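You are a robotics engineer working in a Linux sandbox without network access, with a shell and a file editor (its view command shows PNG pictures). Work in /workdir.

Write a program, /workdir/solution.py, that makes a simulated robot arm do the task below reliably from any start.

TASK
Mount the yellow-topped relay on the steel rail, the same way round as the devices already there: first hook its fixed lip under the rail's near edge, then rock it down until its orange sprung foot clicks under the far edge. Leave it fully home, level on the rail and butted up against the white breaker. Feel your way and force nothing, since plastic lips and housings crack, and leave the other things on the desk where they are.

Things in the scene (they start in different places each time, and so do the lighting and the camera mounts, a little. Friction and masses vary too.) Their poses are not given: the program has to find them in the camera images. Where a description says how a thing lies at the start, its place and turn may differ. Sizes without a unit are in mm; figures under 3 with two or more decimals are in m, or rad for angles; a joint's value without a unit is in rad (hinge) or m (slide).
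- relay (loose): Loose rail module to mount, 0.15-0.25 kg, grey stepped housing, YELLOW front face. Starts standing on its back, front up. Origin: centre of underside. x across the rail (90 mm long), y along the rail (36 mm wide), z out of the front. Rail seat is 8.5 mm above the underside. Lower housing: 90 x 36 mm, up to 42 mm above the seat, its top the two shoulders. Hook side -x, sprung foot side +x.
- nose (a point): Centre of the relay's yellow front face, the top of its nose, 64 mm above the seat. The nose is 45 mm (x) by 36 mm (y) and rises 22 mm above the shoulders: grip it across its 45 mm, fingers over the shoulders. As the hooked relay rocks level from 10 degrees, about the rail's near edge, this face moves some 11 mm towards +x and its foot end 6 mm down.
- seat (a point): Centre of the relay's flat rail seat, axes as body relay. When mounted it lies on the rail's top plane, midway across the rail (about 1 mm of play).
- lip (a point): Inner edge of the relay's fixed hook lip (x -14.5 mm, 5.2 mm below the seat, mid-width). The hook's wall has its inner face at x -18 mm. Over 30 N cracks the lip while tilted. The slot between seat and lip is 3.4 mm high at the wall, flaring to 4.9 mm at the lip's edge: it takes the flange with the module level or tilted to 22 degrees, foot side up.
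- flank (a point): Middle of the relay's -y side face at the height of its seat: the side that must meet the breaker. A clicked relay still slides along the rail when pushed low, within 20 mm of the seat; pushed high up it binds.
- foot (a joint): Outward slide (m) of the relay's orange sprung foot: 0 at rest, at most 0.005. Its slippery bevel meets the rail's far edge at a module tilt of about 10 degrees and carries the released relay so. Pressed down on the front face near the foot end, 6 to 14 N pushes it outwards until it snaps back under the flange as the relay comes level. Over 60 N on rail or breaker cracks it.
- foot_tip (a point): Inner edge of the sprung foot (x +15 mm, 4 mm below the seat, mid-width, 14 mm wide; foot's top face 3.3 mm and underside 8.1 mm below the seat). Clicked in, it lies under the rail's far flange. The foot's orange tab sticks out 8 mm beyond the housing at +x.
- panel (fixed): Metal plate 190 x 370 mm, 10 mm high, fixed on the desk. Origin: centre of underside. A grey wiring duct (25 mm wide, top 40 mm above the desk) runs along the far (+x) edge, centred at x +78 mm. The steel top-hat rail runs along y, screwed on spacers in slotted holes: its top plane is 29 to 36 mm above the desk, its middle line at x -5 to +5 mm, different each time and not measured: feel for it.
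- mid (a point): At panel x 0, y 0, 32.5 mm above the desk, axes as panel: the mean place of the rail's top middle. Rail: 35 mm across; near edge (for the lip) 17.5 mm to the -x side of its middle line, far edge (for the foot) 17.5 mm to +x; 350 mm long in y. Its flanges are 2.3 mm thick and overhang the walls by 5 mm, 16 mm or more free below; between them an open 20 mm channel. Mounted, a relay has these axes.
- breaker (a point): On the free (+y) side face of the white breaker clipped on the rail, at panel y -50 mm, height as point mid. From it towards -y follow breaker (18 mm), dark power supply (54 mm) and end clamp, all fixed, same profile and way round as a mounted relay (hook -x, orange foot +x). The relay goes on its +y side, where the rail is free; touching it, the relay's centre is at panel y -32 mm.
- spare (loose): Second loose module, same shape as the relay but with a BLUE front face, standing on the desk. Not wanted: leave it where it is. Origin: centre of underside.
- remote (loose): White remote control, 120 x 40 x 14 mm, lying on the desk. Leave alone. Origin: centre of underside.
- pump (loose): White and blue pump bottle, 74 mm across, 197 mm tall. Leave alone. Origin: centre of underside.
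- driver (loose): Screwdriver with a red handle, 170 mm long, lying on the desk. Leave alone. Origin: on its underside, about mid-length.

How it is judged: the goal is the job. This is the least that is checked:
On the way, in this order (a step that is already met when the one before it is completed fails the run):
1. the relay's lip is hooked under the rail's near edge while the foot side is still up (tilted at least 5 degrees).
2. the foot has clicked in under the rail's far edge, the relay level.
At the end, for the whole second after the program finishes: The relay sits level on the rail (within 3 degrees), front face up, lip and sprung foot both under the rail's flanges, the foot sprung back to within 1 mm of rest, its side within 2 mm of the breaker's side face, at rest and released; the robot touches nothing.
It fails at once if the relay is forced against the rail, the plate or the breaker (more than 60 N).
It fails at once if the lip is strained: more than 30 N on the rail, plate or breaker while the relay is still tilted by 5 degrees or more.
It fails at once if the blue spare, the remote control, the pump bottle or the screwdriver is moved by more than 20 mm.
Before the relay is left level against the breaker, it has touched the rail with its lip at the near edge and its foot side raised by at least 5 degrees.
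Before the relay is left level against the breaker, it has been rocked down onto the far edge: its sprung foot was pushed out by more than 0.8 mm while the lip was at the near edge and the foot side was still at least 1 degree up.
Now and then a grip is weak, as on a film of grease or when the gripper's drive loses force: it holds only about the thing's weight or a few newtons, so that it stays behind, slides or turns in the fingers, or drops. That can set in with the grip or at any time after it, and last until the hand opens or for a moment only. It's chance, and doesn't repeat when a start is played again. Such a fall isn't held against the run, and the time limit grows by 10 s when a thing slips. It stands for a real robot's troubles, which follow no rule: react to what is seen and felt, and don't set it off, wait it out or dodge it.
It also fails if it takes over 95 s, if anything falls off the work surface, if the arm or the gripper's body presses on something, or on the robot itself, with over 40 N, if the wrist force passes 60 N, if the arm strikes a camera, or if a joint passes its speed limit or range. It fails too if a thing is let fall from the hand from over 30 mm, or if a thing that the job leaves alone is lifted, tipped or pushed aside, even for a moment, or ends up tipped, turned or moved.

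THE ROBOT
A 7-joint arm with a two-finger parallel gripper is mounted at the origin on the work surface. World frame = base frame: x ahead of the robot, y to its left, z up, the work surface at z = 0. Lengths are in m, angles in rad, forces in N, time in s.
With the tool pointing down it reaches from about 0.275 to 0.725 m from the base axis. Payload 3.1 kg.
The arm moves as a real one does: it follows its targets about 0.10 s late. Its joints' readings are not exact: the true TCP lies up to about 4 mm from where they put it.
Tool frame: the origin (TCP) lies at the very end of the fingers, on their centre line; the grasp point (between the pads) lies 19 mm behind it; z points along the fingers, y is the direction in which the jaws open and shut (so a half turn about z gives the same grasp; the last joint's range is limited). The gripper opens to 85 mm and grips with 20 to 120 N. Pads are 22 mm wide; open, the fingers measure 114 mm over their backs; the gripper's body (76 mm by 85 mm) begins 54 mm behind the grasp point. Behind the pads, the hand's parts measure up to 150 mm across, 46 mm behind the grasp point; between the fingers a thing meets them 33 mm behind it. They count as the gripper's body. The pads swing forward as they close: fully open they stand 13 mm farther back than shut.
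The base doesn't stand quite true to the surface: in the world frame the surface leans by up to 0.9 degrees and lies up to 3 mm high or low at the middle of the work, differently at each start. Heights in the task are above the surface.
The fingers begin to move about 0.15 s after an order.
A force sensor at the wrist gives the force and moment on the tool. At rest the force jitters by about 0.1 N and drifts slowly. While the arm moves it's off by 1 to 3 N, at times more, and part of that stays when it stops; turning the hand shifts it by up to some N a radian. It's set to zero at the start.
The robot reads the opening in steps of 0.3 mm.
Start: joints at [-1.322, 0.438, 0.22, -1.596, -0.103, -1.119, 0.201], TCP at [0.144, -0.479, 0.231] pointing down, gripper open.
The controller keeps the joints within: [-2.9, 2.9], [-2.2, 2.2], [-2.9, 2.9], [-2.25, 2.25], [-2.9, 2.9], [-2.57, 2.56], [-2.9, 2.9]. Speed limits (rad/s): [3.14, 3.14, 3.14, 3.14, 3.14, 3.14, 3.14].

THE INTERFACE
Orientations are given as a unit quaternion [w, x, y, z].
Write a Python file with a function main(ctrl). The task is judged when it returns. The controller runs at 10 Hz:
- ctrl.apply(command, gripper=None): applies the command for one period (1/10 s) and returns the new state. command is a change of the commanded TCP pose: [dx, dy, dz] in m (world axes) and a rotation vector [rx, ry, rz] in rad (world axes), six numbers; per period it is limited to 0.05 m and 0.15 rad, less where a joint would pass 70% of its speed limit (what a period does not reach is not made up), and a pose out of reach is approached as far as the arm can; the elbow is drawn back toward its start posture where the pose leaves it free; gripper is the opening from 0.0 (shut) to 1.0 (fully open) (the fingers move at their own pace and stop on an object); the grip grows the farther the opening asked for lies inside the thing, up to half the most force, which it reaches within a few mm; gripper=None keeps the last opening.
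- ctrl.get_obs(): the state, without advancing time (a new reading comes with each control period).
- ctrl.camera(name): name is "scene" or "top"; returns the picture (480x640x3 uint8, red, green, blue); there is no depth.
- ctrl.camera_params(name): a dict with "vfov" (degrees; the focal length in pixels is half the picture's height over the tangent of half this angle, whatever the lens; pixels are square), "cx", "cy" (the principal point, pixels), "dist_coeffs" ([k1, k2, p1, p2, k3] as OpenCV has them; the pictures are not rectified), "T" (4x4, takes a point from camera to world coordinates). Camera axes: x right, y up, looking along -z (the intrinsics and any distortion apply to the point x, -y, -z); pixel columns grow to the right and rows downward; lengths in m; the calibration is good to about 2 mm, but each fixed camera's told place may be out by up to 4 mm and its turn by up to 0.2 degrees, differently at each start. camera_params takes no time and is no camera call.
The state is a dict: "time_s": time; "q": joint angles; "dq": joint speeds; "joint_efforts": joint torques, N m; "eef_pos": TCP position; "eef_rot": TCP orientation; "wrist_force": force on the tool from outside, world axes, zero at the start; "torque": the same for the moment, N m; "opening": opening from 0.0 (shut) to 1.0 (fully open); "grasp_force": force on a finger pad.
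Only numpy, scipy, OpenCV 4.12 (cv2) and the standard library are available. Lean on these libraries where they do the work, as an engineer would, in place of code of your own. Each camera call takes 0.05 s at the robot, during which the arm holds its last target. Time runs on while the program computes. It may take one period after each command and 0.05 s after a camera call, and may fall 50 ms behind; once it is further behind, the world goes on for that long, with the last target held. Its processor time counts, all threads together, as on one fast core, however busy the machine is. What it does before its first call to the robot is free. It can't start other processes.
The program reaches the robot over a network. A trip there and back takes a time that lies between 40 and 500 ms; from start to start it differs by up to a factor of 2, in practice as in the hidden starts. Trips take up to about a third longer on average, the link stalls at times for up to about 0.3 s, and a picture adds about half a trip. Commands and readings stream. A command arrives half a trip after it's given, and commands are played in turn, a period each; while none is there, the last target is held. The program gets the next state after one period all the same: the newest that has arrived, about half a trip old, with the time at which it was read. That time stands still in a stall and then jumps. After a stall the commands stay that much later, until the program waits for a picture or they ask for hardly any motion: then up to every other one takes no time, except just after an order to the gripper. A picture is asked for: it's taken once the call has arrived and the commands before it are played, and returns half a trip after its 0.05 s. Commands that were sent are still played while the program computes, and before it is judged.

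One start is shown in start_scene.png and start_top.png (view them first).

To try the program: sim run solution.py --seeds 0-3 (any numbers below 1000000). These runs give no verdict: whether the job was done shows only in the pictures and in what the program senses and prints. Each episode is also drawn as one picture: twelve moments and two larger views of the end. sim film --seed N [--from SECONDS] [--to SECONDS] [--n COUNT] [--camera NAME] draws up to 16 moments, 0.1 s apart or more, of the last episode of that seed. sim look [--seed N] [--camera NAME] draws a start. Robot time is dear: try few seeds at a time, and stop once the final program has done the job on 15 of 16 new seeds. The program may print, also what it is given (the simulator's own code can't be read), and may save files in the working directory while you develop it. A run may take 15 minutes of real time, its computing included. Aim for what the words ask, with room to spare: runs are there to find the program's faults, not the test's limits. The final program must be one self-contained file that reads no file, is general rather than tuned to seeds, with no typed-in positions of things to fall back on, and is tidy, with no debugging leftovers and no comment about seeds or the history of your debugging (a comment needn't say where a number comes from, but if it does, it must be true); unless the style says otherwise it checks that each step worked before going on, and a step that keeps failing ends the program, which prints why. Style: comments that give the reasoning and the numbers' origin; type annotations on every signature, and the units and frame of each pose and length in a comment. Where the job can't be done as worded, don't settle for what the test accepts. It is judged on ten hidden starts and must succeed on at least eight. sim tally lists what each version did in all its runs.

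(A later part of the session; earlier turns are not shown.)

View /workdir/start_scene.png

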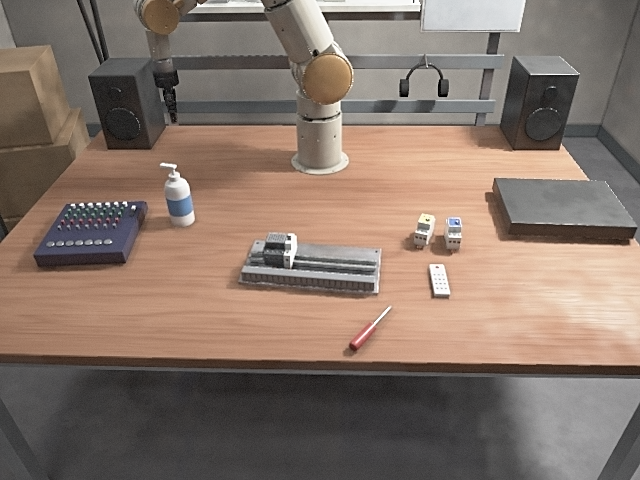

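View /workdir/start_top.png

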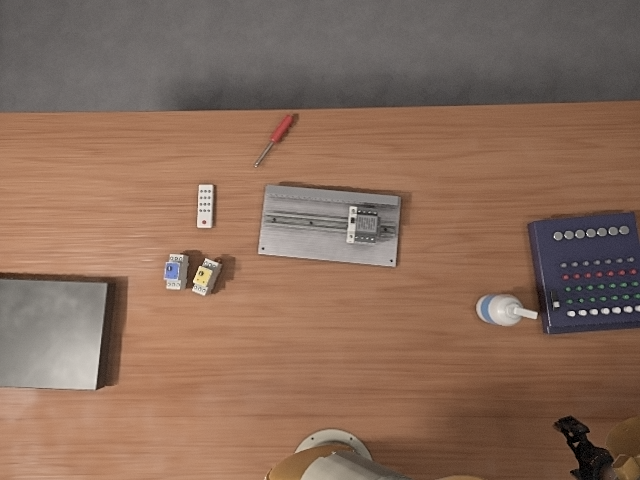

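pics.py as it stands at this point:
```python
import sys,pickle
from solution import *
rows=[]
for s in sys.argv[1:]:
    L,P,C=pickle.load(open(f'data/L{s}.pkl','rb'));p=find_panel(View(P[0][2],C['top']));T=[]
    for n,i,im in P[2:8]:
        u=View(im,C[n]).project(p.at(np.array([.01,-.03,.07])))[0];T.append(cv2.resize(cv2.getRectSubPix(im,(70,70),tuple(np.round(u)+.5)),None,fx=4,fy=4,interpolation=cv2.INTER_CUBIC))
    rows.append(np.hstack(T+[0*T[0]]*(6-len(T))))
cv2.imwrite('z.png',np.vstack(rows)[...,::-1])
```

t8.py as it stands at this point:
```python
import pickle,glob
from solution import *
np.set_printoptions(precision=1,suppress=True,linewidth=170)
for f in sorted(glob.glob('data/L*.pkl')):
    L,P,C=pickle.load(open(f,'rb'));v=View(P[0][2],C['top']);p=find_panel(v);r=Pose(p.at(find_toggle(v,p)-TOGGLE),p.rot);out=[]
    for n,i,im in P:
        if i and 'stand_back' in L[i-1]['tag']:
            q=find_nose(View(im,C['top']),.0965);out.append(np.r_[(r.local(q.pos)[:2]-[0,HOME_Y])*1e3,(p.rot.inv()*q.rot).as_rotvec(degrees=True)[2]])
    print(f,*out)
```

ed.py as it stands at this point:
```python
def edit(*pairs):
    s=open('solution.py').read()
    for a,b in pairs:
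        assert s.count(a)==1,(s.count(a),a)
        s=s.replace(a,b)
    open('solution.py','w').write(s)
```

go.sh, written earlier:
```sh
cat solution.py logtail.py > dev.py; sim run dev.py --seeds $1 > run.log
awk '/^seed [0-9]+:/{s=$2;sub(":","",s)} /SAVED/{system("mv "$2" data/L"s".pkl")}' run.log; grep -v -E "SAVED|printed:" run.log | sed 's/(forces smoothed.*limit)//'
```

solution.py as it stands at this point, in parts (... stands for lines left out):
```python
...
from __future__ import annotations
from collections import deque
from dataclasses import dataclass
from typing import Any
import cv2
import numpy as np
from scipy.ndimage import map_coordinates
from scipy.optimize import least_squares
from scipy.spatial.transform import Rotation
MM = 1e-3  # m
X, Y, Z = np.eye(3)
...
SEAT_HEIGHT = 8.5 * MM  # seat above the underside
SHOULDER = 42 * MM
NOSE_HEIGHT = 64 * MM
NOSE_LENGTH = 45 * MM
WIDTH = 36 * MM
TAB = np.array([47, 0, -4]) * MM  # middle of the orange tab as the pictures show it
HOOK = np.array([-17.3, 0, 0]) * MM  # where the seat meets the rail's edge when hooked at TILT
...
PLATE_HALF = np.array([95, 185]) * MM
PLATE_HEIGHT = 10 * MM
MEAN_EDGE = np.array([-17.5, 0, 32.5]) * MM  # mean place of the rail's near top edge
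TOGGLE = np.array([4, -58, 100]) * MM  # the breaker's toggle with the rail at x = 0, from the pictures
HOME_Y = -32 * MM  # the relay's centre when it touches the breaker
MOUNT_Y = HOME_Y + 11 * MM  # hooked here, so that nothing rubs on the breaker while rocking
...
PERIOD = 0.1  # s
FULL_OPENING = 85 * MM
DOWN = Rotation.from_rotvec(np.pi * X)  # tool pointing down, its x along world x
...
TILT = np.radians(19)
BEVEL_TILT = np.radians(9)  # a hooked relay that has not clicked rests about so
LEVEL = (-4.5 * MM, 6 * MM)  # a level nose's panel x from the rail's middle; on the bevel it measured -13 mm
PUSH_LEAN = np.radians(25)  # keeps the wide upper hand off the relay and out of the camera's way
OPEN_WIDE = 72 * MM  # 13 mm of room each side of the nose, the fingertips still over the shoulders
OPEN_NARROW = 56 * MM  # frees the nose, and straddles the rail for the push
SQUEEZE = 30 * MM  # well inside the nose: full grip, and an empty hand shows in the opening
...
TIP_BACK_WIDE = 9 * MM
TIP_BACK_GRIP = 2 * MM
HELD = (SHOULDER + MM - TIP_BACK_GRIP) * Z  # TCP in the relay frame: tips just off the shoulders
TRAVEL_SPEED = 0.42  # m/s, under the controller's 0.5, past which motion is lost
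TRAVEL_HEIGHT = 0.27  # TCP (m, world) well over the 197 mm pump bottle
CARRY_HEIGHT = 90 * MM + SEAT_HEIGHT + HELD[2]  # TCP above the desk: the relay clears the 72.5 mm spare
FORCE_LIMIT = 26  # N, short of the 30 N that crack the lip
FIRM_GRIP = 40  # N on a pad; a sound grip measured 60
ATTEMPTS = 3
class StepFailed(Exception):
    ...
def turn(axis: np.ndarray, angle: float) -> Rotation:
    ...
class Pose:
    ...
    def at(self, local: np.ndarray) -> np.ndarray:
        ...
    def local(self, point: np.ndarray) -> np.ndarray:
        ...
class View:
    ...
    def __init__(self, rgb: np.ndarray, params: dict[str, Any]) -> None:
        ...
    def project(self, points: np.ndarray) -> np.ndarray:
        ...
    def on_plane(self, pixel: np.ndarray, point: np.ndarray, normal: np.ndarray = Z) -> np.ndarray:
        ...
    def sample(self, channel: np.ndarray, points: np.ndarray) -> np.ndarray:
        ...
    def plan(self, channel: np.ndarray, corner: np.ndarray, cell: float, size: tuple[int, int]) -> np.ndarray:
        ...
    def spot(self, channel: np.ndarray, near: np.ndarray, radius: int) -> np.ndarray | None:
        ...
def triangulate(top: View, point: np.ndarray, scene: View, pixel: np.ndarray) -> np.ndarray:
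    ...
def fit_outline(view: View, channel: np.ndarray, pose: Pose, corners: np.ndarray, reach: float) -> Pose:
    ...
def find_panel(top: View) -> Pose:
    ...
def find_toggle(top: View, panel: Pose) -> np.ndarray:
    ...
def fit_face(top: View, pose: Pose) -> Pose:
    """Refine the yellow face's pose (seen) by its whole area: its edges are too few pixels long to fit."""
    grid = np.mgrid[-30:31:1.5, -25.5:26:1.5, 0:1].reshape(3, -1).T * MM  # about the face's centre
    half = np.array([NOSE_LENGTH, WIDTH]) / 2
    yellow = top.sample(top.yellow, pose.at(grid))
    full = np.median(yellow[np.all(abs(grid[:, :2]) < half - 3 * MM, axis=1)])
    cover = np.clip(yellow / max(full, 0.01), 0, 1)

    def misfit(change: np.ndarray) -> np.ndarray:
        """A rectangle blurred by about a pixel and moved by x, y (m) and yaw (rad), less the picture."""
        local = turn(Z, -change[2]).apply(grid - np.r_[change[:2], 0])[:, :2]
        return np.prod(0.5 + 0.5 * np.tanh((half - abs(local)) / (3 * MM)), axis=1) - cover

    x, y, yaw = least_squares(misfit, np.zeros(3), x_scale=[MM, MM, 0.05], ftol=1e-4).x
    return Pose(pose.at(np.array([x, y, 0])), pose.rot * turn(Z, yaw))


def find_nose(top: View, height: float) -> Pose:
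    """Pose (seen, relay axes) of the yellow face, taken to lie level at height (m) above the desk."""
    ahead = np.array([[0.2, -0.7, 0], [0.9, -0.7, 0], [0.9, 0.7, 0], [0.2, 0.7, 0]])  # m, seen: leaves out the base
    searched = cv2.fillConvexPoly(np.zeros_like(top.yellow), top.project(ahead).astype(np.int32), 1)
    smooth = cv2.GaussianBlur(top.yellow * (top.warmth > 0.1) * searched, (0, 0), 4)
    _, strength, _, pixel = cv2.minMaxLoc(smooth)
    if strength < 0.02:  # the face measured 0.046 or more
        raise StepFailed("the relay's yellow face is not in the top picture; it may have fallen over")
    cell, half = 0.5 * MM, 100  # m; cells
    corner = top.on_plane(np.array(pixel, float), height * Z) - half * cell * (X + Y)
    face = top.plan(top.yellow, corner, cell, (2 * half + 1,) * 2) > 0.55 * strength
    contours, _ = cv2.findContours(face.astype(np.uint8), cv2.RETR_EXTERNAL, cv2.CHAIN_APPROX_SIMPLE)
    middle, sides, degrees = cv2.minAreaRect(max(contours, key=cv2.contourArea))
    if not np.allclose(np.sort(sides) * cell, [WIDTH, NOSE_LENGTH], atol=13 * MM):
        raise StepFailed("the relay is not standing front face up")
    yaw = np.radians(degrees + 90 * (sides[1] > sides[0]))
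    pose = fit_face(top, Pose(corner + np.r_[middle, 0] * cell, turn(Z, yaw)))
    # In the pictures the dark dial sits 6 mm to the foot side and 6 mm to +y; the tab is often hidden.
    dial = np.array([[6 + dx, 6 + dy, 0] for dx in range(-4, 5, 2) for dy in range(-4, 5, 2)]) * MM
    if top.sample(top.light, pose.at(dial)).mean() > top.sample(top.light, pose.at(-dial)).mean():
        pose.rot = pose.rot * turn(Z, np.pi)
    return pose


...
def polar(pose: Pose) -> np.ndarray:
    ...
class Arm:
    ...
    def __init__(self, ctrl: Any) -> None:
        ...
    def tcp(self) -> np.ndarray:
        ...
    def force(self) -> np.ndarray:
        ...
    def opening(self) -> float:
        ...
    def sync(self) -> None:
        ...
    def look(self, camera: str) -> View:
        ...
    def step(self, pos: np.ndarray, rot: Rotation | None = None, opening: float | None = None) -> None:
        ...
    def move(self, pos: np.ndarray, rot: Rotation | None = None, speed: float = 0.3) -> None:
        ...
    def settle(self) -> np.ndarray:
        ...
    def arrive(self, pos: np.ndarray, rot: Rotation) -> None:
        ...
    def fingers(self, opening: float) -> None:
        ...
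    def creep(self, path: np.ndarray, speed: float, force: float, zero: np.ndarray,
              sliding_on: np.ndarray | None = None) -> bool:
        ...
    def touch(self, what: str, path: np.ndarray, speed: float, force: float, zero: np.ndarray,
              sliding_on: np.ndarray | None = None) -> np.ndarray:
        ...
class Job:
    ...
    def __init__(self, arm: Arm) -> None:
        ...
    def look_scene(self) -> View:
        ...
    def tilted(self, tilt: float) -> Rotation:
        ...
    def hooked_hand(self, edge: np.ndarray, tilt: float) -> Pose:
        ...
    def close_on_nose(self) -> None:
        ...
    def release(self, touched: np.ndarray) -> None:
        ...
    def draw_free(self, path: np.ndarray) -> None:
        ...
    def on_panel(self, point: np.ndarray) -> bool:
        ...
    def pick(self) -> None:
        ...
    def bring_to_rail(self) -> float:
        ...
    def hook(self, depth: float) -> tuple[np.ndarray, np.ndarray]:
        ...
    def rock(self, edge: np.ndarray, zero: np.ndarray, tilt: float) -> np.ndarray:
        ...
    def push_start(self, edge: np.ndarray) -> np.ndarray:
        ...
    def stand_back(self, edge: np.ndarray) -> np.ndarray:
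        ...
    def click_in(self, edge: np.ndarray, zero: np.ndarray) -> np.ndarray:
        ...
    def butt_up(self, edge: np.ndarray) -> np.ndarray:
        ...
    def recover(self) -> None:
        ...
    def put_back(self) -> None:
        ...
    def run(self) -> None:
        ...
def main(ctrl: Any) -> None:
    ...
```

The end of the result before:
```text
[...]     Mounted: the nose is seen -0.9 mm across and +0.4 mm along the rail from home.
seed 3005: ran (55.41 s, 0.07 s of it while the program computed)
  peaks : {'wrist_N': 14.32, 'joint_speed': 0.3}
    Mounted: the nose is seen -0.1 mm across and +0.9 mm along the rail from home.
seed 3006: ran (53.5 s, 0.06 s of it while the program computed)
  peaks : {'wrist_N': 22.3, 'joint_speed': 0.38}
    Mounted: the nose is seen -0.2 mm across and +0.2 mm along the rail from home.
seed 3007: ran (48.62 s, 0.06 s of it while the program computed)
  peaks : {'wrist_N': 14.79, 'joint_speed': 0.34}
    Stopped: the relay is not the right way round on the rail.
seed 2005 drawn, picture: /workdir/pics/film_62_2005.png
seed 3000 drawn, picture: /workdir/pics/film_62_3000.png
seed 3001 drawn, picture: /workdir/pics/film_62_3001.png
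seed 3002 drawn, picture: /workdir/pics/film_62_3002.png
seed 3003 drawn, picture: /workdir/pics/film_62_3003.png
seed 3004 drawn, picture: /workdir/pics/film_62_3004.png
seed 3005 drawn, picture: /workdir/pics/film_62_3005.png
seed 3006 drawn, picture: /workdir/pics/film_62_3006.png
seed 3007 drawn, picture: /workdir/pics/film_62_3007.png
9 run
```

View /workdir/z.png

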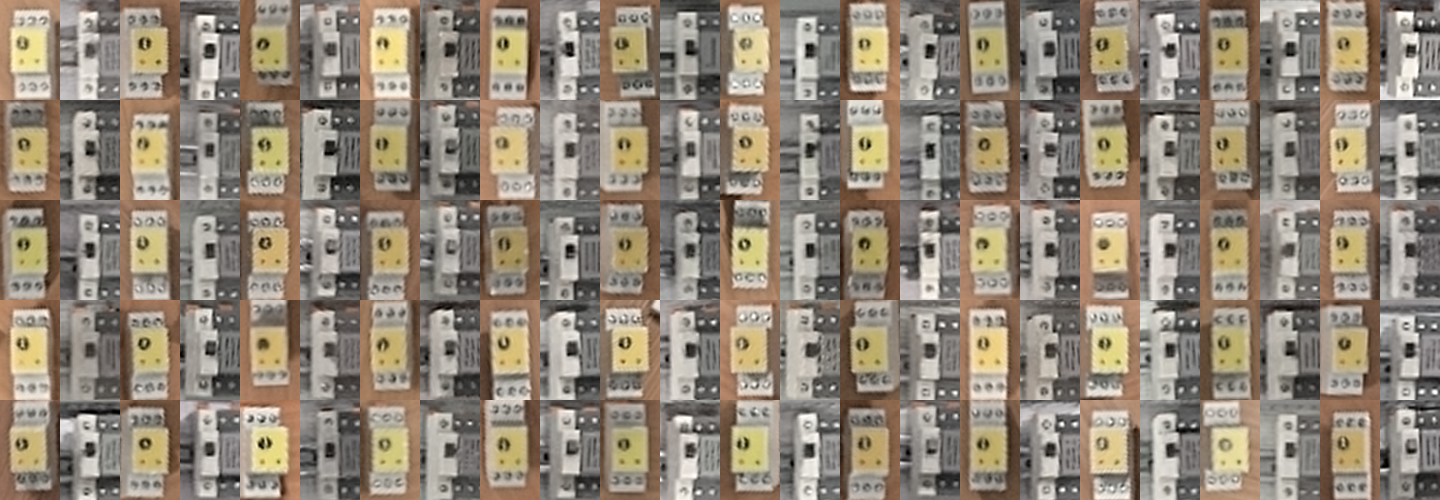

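```bash
cd /workdir; cp pics/film_62_3007.png f3007.png; bash go.sh 3007; python3 pics.py 3007; python3 t8.py | grep 3007; python3 -c "
import cv2,numpy as np
a=cv2.imread('z.png')[:,:1120];b=cv2.imread('f3007.png')[675:,:1120];cv2.imwrite('z.png',np.vstack([a,b]))"
```

View /workdir/z.png

```text
seed 3007: ran (48.79 s, 0.05 s of it while the program computed)
  peaks : {'wrist_N': 15.57, 'joint_speed': 0.35}
    Mounted: the nose is seen -0.8 mm across and -0.2 mm along the rail from home.
seed 3007 drawn, picture: /workdir/pics/film_63_3007.png
1 run
data/L3007.pkl [-0.9  8.7  0.2] [-0.8 -0.2 -3. ]
```

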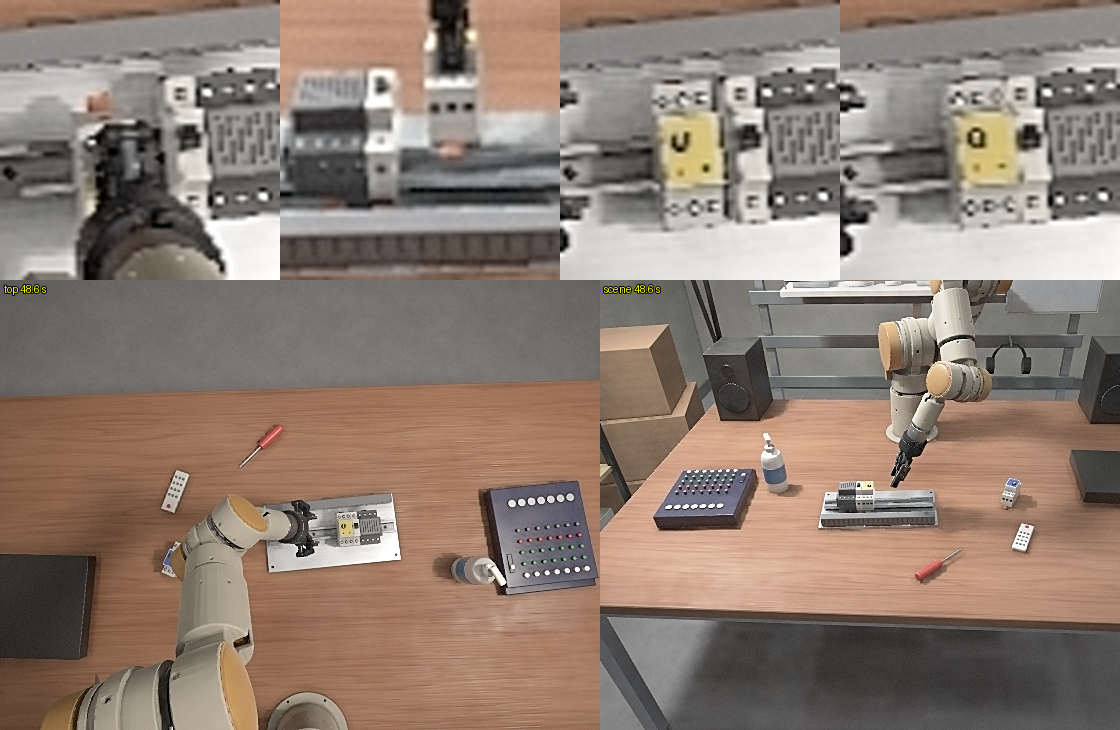

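```bash
cd /workdir; cat > t10.py <<'E'
import pickle,glob
import solution
from solution import *
np.set_printoptions(precision=2,suppress=True,linewidth=170)
V=[];C=pickle.load(open('data/s1.pkl','rb'))['top_p']
for f in sorted(glob.glob('pics/look_*.png'),key=lambda f:int(f[10:-4]))[2:]: V.append((f,View(cv2.imread(f)[...,::-1].copy(),C),.0725))
for f in sorted(glob.glob('data/L*.pkl')):
    L,P,C=pickle.load(open(f,'rb'));V.append((f,View(P[0][2],C['top']),.0725))
    V+=[(f+'m',View(im,C['top']),.0965) for n,i,im in P if i and 'stand_back' in L[i-1]['tag']]
m=cv2.minAreaRect;last=[]
def mm(c): r=m(c);last.append(r);return r
cv2.minAreaRect=mm
R=[]
for f,v,h in V:
    q=find_nose(v,h);d=np.array([[6+a,6+b,0] for a in range(-4,5,2) for b in range(-4,5,2)])*MM
    d2=np.array([[6+a,6+b,0] for a in range(-6,7) for b in range(-6,7)])*MM
    a,b=v.sample(v.light,q.at(d2)),v.sample(v.light,q.at(-d2));md=np.percentile(np.r_[a,b],70)
    sm=cv2.GaussianBlur(v.yellow*(v.warmth>.1),(0,0),4);u=v.project(q.pos)[0].astype(int);s=sm[u[1]-8:u[1]+8,u[0]-8:u[0]+8].max();sm[u[1]-22:u[1]+22,u[0]-22:u[0]+22]=0
    R.append([v.sample(v.light,q.at(d)).mean()/v.sample(v.light,q.at(-d)).mean(),min(last[-1][1])/max(last[-1][1]),sm[:390].max()/s,np.maximum(.8-a/md,0).mean(),np.maximum(.8-b/md,0).mean()])
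R=np.array(R);R=np.c_[R,R[:,4]/R[:,3]]
for k in(0,1,2,5):
    print(k,np.median(R[:,k]))
    for i in R[:,k].argsort()[-4:]: print('  ',V[i][0],R[i])
E
python3 t10.py
```

```text
0 0.5723574757575989
   data/L8.pklm [0.68 0.89 0.31 0.16 0.   0.  ]
   pics/look_46.png [0.68 0.74 0.01 0.12 0.   0.03]
   pics/look_61.png [0.72 0.62 0.01 0.09 0.   0.03]
   pics/look_62.png [0.72 0.78 0.   0.07 0.01 0.08]
1 0.7624703778993828
   data/L3.pklm [0.65 0.88 0.42 0.14 0.   0.01]
   data/L8.pklm [0.68 0.89 0.31 0.16 0.   0.  ]
   data/L3007.pklm [0.6  0.92 0.28 0.2  0.02 0.1 ]
   data/L3007.pklm [0.57 0.98 0.25 0.2  0.01 0.03]
2 0.004921324085444212
   data/L5.pklm [0.51 0.78 0.36 0.23 0.   0.01]
   data/L5.pklm [0.56 0.76 0.37 0.17 0.   0.01]
   data/L3.pklm [0.65 0.88 0.42 0.14 0.   0.01]
   data/L3.pklm [0.61 0.78 0.43 0.14 0.01 0.04]
5 0.012265685824971671
   data/L10.pklm [0.52 0.79 0.19 0.21 0.01 0.05]
   pics/look_5.png [0.53 0.76 0.   0.22 0.01 0.05]
   pics/look_62.png [0.72 0.78 0.   0.07 0.01 0.08]
   data/L3007.pklm [0.6  0.92 0.28 0.2  0.02 0.1 ]
```

```bash
cd /workdir; python3 - <<'E'
from ed import edit
edit(("""    x, y, yaw = least_squares(misfit, np.zeros(3), x_scale=[MM, MM, 0.05], ftol=1e-4).x
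""","""    # The rough outline can look square, so either of its sides is tried as the long one.
    fits = [least_squares(lambda d, start=start: misfit(d + start), np.zeros(3), x_scale=[MM, MM, 0.05], ftol=1e-4)
            for start in STARTS]
"""))
edit(("""    fits = [least_squares(lambda d, start=start: misfit(d + start), np.zeros(3), x_scale=[MM, MM, 0.05], ftol=1e-4)
            for start in STARTS]
""","""    fits = [least_squares(misfit, [0, 0, yaw], x_scale=[MM, MM, 0.05], max_nfev=12) for yaw in (0, np.pi / 2)]
    x, y, yaw = min(fits, key=lambda fit: fit.cost).x
"""),
("    yaw = np.radians(degrees + 90 * (sides[1] > sides[0]))\n",""),
("* cell, turn(Z, yaw)))\n    # In","* cell, turn(Z, np.radians(degrees))))\n    # In"))
E
python3 - <<'E'
exec(open('t10.py').read().split('m=cv2.minAreaRect')[0])
import time
ls=solution.least_squares;c=[]
def l(*a,**k): r=ls(*a,**k);c.append(r);return r
solution.least_squares=l;R=[];t=time.time()
for f,v,h in V:
    q=find_nose(v,h);a,b=sorted(c[-2:],key=lambda r:r.cost)
    d=np.array([[6+a,6+b,0] for a in range(-4,5,2) for b in range(-4,5,2)])*MM
    R.append([b.cost/a.cost,np.degrees(np.arcsin(abs(np.sin(a.x[2]-b.x[2])))),v.sample(v.light,q.at(d)).mean()/v.sample(v.light,q.at(-d)).mean()])
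R=np.array(R);print(len(R),(time.time()-t)/len(R),np.sort(R[R[:,1]>15,0])[:8],R[:,2].max())
E
python3 t8.py | grep '\['; awk 'length>120{print FNR}' solution.py; sed -n 1,250p solution.py | sed -n '28,68p;205,250p'
```

```text
97 0.01232926870129772 [1.55 1.85 1.91 1.94 1.98 2.27 2.29 2.31] 0.7178177237510681
data/L10.pkl [-0.7 10.5 -0.9] [-0.6  0.3 -0.6]
data/L11.pkl [ 0.8  8.  -2.4] [ 0.5 -0.4 -0. ]
data/L2.pkl [-0.  10.   1.8] [-0.5  0.  -0.7]
data/L2005.pkl [-0.8  4.7  4.2] [-1.2 -0.  -3. ]
data/L3.pkl [ 0.3  9.3 -1.3] [ 0.4  0.1 -1.6]
data/L3007.pkl [-0.9  8.7 -1. ] [-0.9 -0.2 -3.1]
data/L4.pkl [-0.5 10.9 -4.2] [-0.4 -0.6 -0. ]
data/L5.pkl [ 0.5 10.2 -0.8] [0.7 0.1 2.2]
data/L6.pkl [-13.8  11.4  -5.2] [-1.1 11.3  1. ] [-1.   0.3 -2.9]
data/L7.pkl [ 0.3  9.9 -0.8] [-0.1  0.8 -0.8]
data/L8.pkl [1.9 7.8 0. ] [ 1.8 -0.3  0.2]
# Relay (m, relay frame), from the task's sizes.
SEAT_HEIGHT = 8.5 * MM  # seat above the underside
SHOULDER = 42 * MM
NOSE_HEIGHT = 64 * MM
NOSE_LENGTH = 45 * MM
WIDTH = 36 * MM
TAB = np.array([47, 0, -4]) * MM  # middle of the orange tab as the pictures show it
HOOK = np.array([-17.3, 0, 0]) * MM  # where the seat meets the rail's edge when hooked at TILT

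# Panel (m, panel frame), from the task's sizes.
PLATE_HALF = np.array([95, 185]) * MM
PLATE_HEIGHT = 10 * MM
MEAN_EDGE = np.array([-17.5, 0, 32.5]) * MM  # mean place of the rail's near top edge
TOGGLE = np.array([4, -58, 100]) * MM  # the breaker's toggle with the rail at x = 0, from the pictures
HOME_Y = -32 * MM  # the relay's centre when it touches the breaker
MOUNT_Y = HOME_Y + 11 * MM  # hooked here, so that nothing rubs on the breaker while rocking

# Robot, from the task.
PERIOD = 0.1  # s
FULL_OPENING = 85 * MM
DOWN = Rotation.from_rotvec(np.pi * X)  # tool pointing down, its x along world x

# Below about 17 degrees the foot lands on the far flange first; the slot takes up to 22.
TILT = np.radians(19)
BEVEL_TILT = np.radians(9)  # a hooked relay that has not clicked rests about so
LEVEL = (-4.5 * MM, 6 * MM)  # a level nose's panel x from the rail's middle; on the bevel it measured -13 mm
PUSH_LEAN = np.radians(25)  # keeps the wide upper hand off the relay and out of the camera's way
OPEN_WIDE = 72 * MM  # 13 mm of room each side of the nose, the fingertips still over the shoulders
OPEN_NARROW = 56 * MM  # frees the nose, and straddles the rail for the push
SQUEEZE = 30 * MM  # well inside the nose: full grip, and an empty hand shows in the opening
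# How far the fingertips stand behind the TCP, estimated from the pads' swing of 13 mm at full opening.
TIP_BACK_WIDE = 9 * MM
TIP_BACK_GRIP = 2 * MM
HELD = (SHOULDER + MM - TIP_BACK_GRIP) * Z  # TCP in the relay frame: tips just off the shoulders
TRAVEL_SPEED = 0.42  # m/s, under the controller's 0.5, past which motion is lost
TRAVEL_HEIGHT = 0.27  # TCP (m, world) well over the 197 mm pump bottle
CARRY_HEIGHT = 90 * MM + SEAT_HEIGHT + HELD[2]  # TCP above the desk: the relay clears the 72.5 mm spare
FORCE_LIMIT = 26  # N, short of the 30 N that crack the lip
FIRM_GRIP = 40  # N on a pad; a sound grip measured 60
ATTEMPTS = 3

    """The breaker's black toggle (m, panel): it shows where in its slots the rail is screwed."""
    offsets = np.mgrid[-26:26:0.5, -12:12:0.5, 0:1][..., 0].transpose(1, 2, 0) * MM
    light = top.sample(top.light, panel.at(TOGGLE + offsets.reshape(-1, 3))).reshape(offsets.shape[:2])
    shade = cv2.GaussianBlur(np.log(light), (0, 0), sigmaX=4, sigmaY=9)  # to the toggle's oblong shape
    possible = np.all(abs(offsets[..., :2]) <= [11 * MM, 4.5 * MM], axis=2)
    return TOGGLE + offsets[possible][shade[possible].argmin()]


def fit_face(top: View, pose: Pose) -> Pose:
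    """Refine the yellow face's pose (seen) by its whole area: its edges are too few pixels long to fit."""
    grid = np.mgrid[-30:31:1.5, -25.5:26:1.5, 0:1].reshape(3, -1).T * MM  # about the face's centre
    half = np.array([NOSE_LENGTH, WIDTH]) / 2
    yellow = top.sample(top.yellow, pose.at(grid))
    full = np.median(yellow[np.all(abs(grid[:, :2]) < half - 3 * MM, axis=1)])
    cover = np.clip(yellow / max(full, 0.01), 0, 1)

    def misfit(change: np.ndarray) -> np.ndarray:
        """A rectangle blurred by about a pixel and moved by x, y (m) and yaw (rad), less the picture."""
        local = turn(Z, -change[2]).apply(grid - np.r_[change[:2], 0])[:, :2]
        return np.prod(0.5 + 0.5 * np.tanh((half - abs(local)) / (3 * MM)), axis=1) - cover

    # The rough outline can look square, so either of its sides is tried as the long one.
    fits = [least_squares(misfit, [0, 0, yaw], x_scale=[MM, MM, 0.05], max_nfev=12) for yaw in (0, np.pi / 2)]
    x, y, yaw = min(fits, key=lambda fit: fit.cost).x
    return Pose(pose.at(np.array([x, y, 0])), pose.rot * turn(Z, yaw))


def find_nose(top: View, height: float) -> Pose:
    """Pose (seen, relay axes) of the yellow face, taken to lie level at height (m) above the desk."""
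    ahead = np.array([[0.2, -0.7, 0], [0.9, -0.7, 0], [0.9, 0.7, 0], [0.2, 0.7, 0]])  # m, seen: leaves out the base
    searched = cv2.fillConvexPoly(np.zeros_like(top.yellow), top.project(ahead).astype(np.int32), 1)
    smooth = cv2.GaussianBlur(top.yellow * (top.warmth > 0.1) * searched, (0, 0), 4)
    _, strength, _, pixel = cv2.minMaxLoc(smooth)
    if strength < 0.02:  # the face measured 0.046 or more
        raise StepFailed("the relay's yellow face is not in the top picture; it may have fallen over")
    cell, half = 0.5 * MM, 100  # m; cells
    corner = top.on_plane(np.array(pixel, float), height * Z) - half * cell * (X + Y)
    face = top.plan(top.yellow, corner, cell, (2 * half + 1,) * 2) > 0.55 * strength
    contours, _ = cv2.findContours(face.astype(np.uint8), cv2.RETR_EXTERNAL, cv2.CHAIN_APPROX_SIMPLE)
    middle, sides, degrees = cv2.minAreaRect(max(contours, key=cv2.contourArea))
    if not np.allclose(np.sort(sides) * cell, [WIDTH, NOSE_LENGTH], atol=13 * MM):
        raise StepFailed("the relay is not standing front face up")
    pose = fit_face(top, Pose(corner + np.r_[middle, 0] * cell, turn(Z, np.radians(degrees))))
    # In the pictures the dark dial sits 6 mm to the foot side and 6 mm to +y; the tab is often hidden.
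    dial = np.array([[6 + dx, 6 + dy, 0] for dx in range(-4, 5, 2) for dy in range(-4, 5, 2)]) * MM
    if top.sample(top.light, pose.at(dial)).mean() > top.sample(top.light, pose.at(-dial)).mean():
```

```bash
cd /workdir; sed -i 's/atol=13 \* MM):/atol=17 * MM):  # colour bleeds by some pixels/' solution.py; awk 'length>120{print FNR}' solution.py; md5sum solution.py; sim run solution.py --seeds 4000-4007 | tee v3.log | sed 's/(forces smoothed.*limit)//' | grep -v -E "printed:|drawn"
```

```text
179507b7436591309379d5a9b03e13d5  solution.py
seed 4000: ran (51.94 s, 0.07 s of it while the program computed)
  peaks : {'wrist_N': 12.59, 'joint_speed': 0.38}
    Mounted: the nose is seen -0.1 mm across and +0.1 mm along the rail from home.
seed 4001: ran (57.18 s, 0.07 s of it while the program computed)
  peaks : {'wrist_N': 26.11, 'joint_speed': 0.32}
    Mounted: the nose is seen -0.9 mm across and +0.6 mm along the rail from home.
seed 4002: ran (55.78 s, 0.07 s of it while the program computed)
  peaks : {'wrist_N': 13.22, 'joint_speed': 0.4}
    Mounted: the nose is seen +0.8 mm across and +1.1 mm along the rail from home.
seed 4003: ran (51.1 s, 0.07 s of it while the program computed)
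  peaks : {'wrist_N': 22.99, 'joint_speed': 0.36}
    Mounted: the nose is seen -0.2 mm across and +0.3 mm along the rail from home.
seed 4004: ran (49.93 s, 0.06 s of it while the program computed)
  peaks : {'wrist_N': 19.21, 'joint_speed': 0.37}
    Mounted: the nose is seen -0.9 mm across and +0.2 mm along the rail from home.
seed 4005: ran (51.61 s, 0.07 s of it while the program computed)
  peaks : {'wrist_N': 17.43, 'joint_speed': 0.4}
    Mounted: the nose is seen +0.7 mm across and +0.3 mm along the rail from home.
seed 4006: ran (52.06 s, 0.06 s of it while the program computed)
  peaks : {'wrist_N': 17.41, 'joint_speed': 0.32}
    Mounted: the nose is seen -1.3 mm across and +1.7 mm along the rail from home.
seed 4007: ran (53.47 s, 0.06 s of it while the program computed)
  peaks : {'wrist_N': 21.64, 'joint_speed': 0.31}
    Mounted: the nose is seen -0.8 mm across and -0.9 mm along the rail from home.
8 run
```

```bash
cd /workdir; md5sum solution.py; sim run solution.py --seeds 4008-4015 | tee v4.log | sed 's/(forces smoothed.*limit)//' | grep -v -E "printed:|drawn"
python3 - <<'E'
import re,cv2,numpy as np
F=re.findall(r'picture: (\S+)',open('v3.log').read()+open('v4.log').read());T=[];S=[]
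for f in F:
    im=cv2.imread(f);a=im[675:,:600];b,g,r=cv2.split(a.astype(np.float32));y=np.minimum(2*g-r-b,r-b)/(r+g+b+1);y[:40]=0;y[330:]=0
    u=cv2.minMaxLoc(cv2.GaussianBlur(np.maximum(y,0)*((r-b)/(r+g+b+1)>.1),(0,0),3))[3]
    t=cv2.resize(cv2.getRectSubPix(a,(64,52),(u[0]+8.5,u[1]+.5)),None,fx=5,fy=5,interpolation=cv2.INTER_CUBIC);cv2.putText(t,f[-8:-4],(5,20),0,.7,(0,0,255),2);T.append(t)
    S.append(cv2.resize(np.vstack([im[70:185,20:280],im[520:635,920:1180]]),None,fx=1.5,fy=1.5))
for n,X in(('z.png',T),('z2.png',S)): cv2.imwrite(n,np.vstack([np.hstack(X[i:i+4]) for i in range(0,16,4)]))
E
sim tally | tail -8
```

View /workdir/z.png

View /workdir/z2.png

```text
179507b7436591309379d5a9b03e13d5  solution.py
seed 4008: ran (54.23 s, 0.07 s of it while the program computed)
  peaks : {'wrist_N': 15.36, 'joint_speed': 0.31}
    Mounted: the nose is seen -0.0 mm across and +0.4 mm along the rail from home.
seed 4009: ran (57.54 s, 0.06 s of it while the program computed)
  peaks : {'wrist_N': 18.25, 'joint_speed': 0.31}
    Mounted: the nose is seen +0.6 mm across and -0.4 mm along the rail from home.
seed 4010: ran (55.81 s, 0.07 s of it while the program computed)
  peaks : {'wrist_N': 16.19, 'joint_speed': 0.33}
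    Mounted: the nose is seen +0.4 mm across and -0.2 mm along the rail from home.
seed 4011: ran (53.56 s, 0.06 s of it while the program computed)
  peaks : {'wrist_N': 20.19, 'joint_speed': 0.38}
    Mounted: the nose is seen -0.3 mm across and +0.1 mm along the rail from home.
seed 4012: ran (51.34 s, 0.06 s of it while the program computed)
  peaks : {'wrist_N': 16.05, 'joint_speed': 0.32}
    Mounted: the nose is seen +1.5 mm across and -0.3 mm along the rail from home.
seed 4013: ran (58.1 s, 0.06 s of it while the program computed)
  peaks : {'wrist_N': 16.19, 'joint_speed': 0.34}
    Mounted: the nose is seen +2.4 mm across and -0.8 mm along the rail from home.
seed 4014: ran (54.39 s, 0.06 s of it while the program computed)
  peaks : {'wrist_N': 15.26, 'joint_speed': 0.3}
    Mounted: the nose is seen +4.0 mm across and -0.7 mm along the rail from home.
seed 4015: ran (56.48 s, 0.06 s of it while the program computed)
  peaks : {'wrist_N': 14.71, 'joint_speed': 0.31}
    Mounted: the nose is seen +0.2 mm across and +0.1 mm along the rail from home.
8 run
version 10, solution.py: 6 runs, on seeds 1000-1005; peak wrist force 25 N, highest fall 0 mm, largest shift of a thing to be left alone 0 mm
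version 11, dev.py: 2 runs, on seeds 6-7; peak wrist force 22 N, highest fall 0 mm, largest shift of a thing to be left alone 0 mm
version 12, dev.py: 2 runs, on seeds 7,9; peak wrist force 25 N, highest fall 65 mm, largest shift of a thing to be left alone 5 mm
version 13, solution.py: 8 runs, on seeds 2000-2007; peak wrist force 32 N, highest fall 0 mm, largest shift of a thing to be left alone 0 mm
version 14, dev.py: 1 runs, on seeds 2005; peak wrist force 14 N, highest fall 0 mm, largest shift of a thing to be left alone 0 mm
version 15, solution.py: 9 runs, on seeds 2005,3000-3007; peak wrist force 22 N, highest fall 0 mm, largest shift of a thing to be left alone 0 mm
version 16, dev.py: 1 runs, on seeds 3007; peak wrist force 16 N, highest fall 0 mm, largest shift of a thing to be left alone 0 mm
version 17, solution.py as it stands: 16 runs, on seeds 4000-4015; peak wrist force 26 N, highest fall 0 mm, largest shift of a thing to be left alone 0 mm
```

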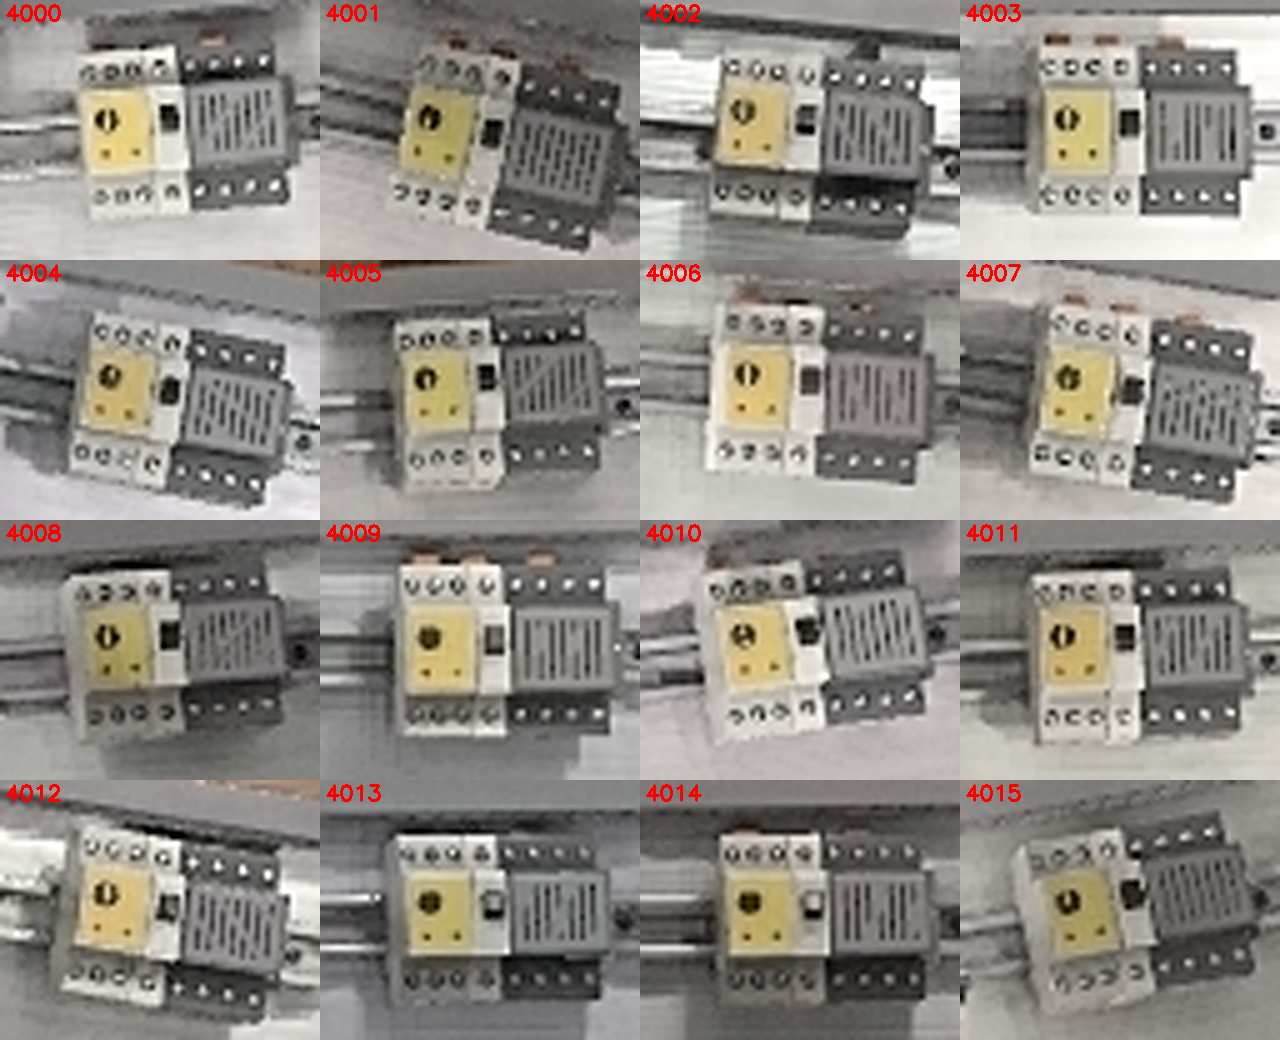

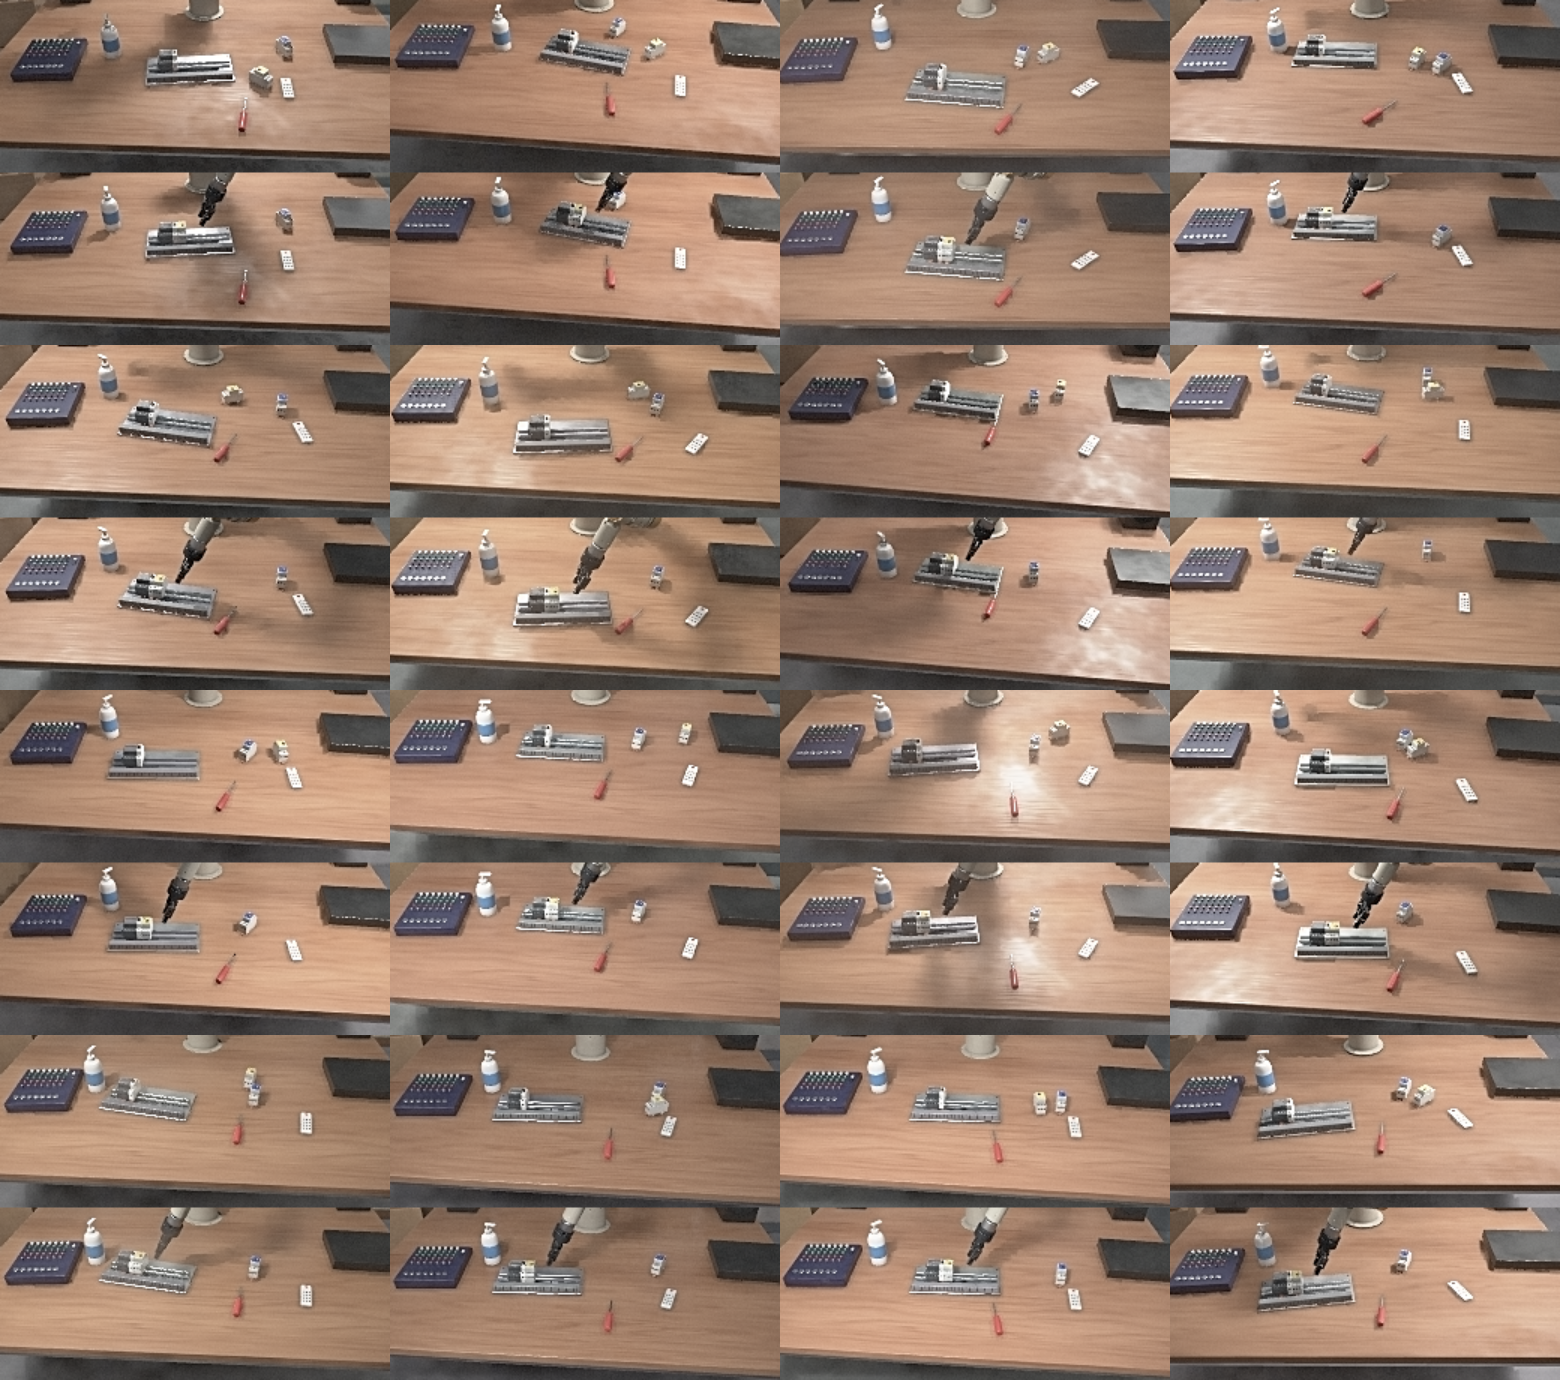

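```bash
cd /workdir; sim tally; md5sum solution.py
```

```text
versions 1-5: 25 runs
version 6, dev.py: 2 runs, on seeds 8,11; peak wrist force 36 N, highest fall 0 mm, largest shift of a thing to be left alone 0 mm
version 7, r.py: 1 runs, on seeds 0; peak wrist force 1 N, highest fall 0 mm, largest shift of a thing to be left alone 0 mm
version 8, dev.py: 4 runs, on seeds 0-1,5,10; peak wrist force 28 N, highest fall 45 mm, largest shift of a thing to be left alone 0 mm
version 9, dev.py: 2 runs, on seeds 4,10; peak wrist force 19 N, highest fall 19 mm, largest shift of a thing to be left alone 0 mm
version 10, solution.py: 6 runs, on seeds 1000-1005; peak wrist force 25 N, highest fall 0 mm, largest shift of a thing to be left alone 0 mm
version 11, dev.py: 2 runs, on seeds 6-7; peak wrist force 22 N, highest fall 0 mm, largest shift of a thing to be left alone 0 mm
version 12, dev.py: 2 runs, on seeds 7,9; peak wrist force 25 N, highest fall 65 mm, largest shift of a thing to be left alone 5 mm
version 13, solution.py: 8 runs, on seeds 2000-2007; peak wrist force 32 N, highest fall 0 mm, largest shift of a thing to be left alone 0 mm
version 14, dev.py: 1 runs, on seeds 2005; peak wrist force 14 N, highest fall 0 mm, largest shift of a thing to be left alone 0 mm
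version 15, solution.py: 9 runs, on seeds 2005,3000-3007; peak wrist force 22 N, highest fall 0 mm, largest shift of a thing to be left alone 0 mm
version 16, dev.py: 1 runs, on seeds 3007; peak wrist force 16 N, highest fall 0 mm, largest shift of a thing to be left alone 0 mm
version 17, solution.py as it stands: 16 runs, on seeds 4000-4015; peak wrist force 26 N, highest fall 0 mm, largest shift of a thing to be left alone 0 mm
179507b7436591309379d5a9b03e13d5  solution.py
```

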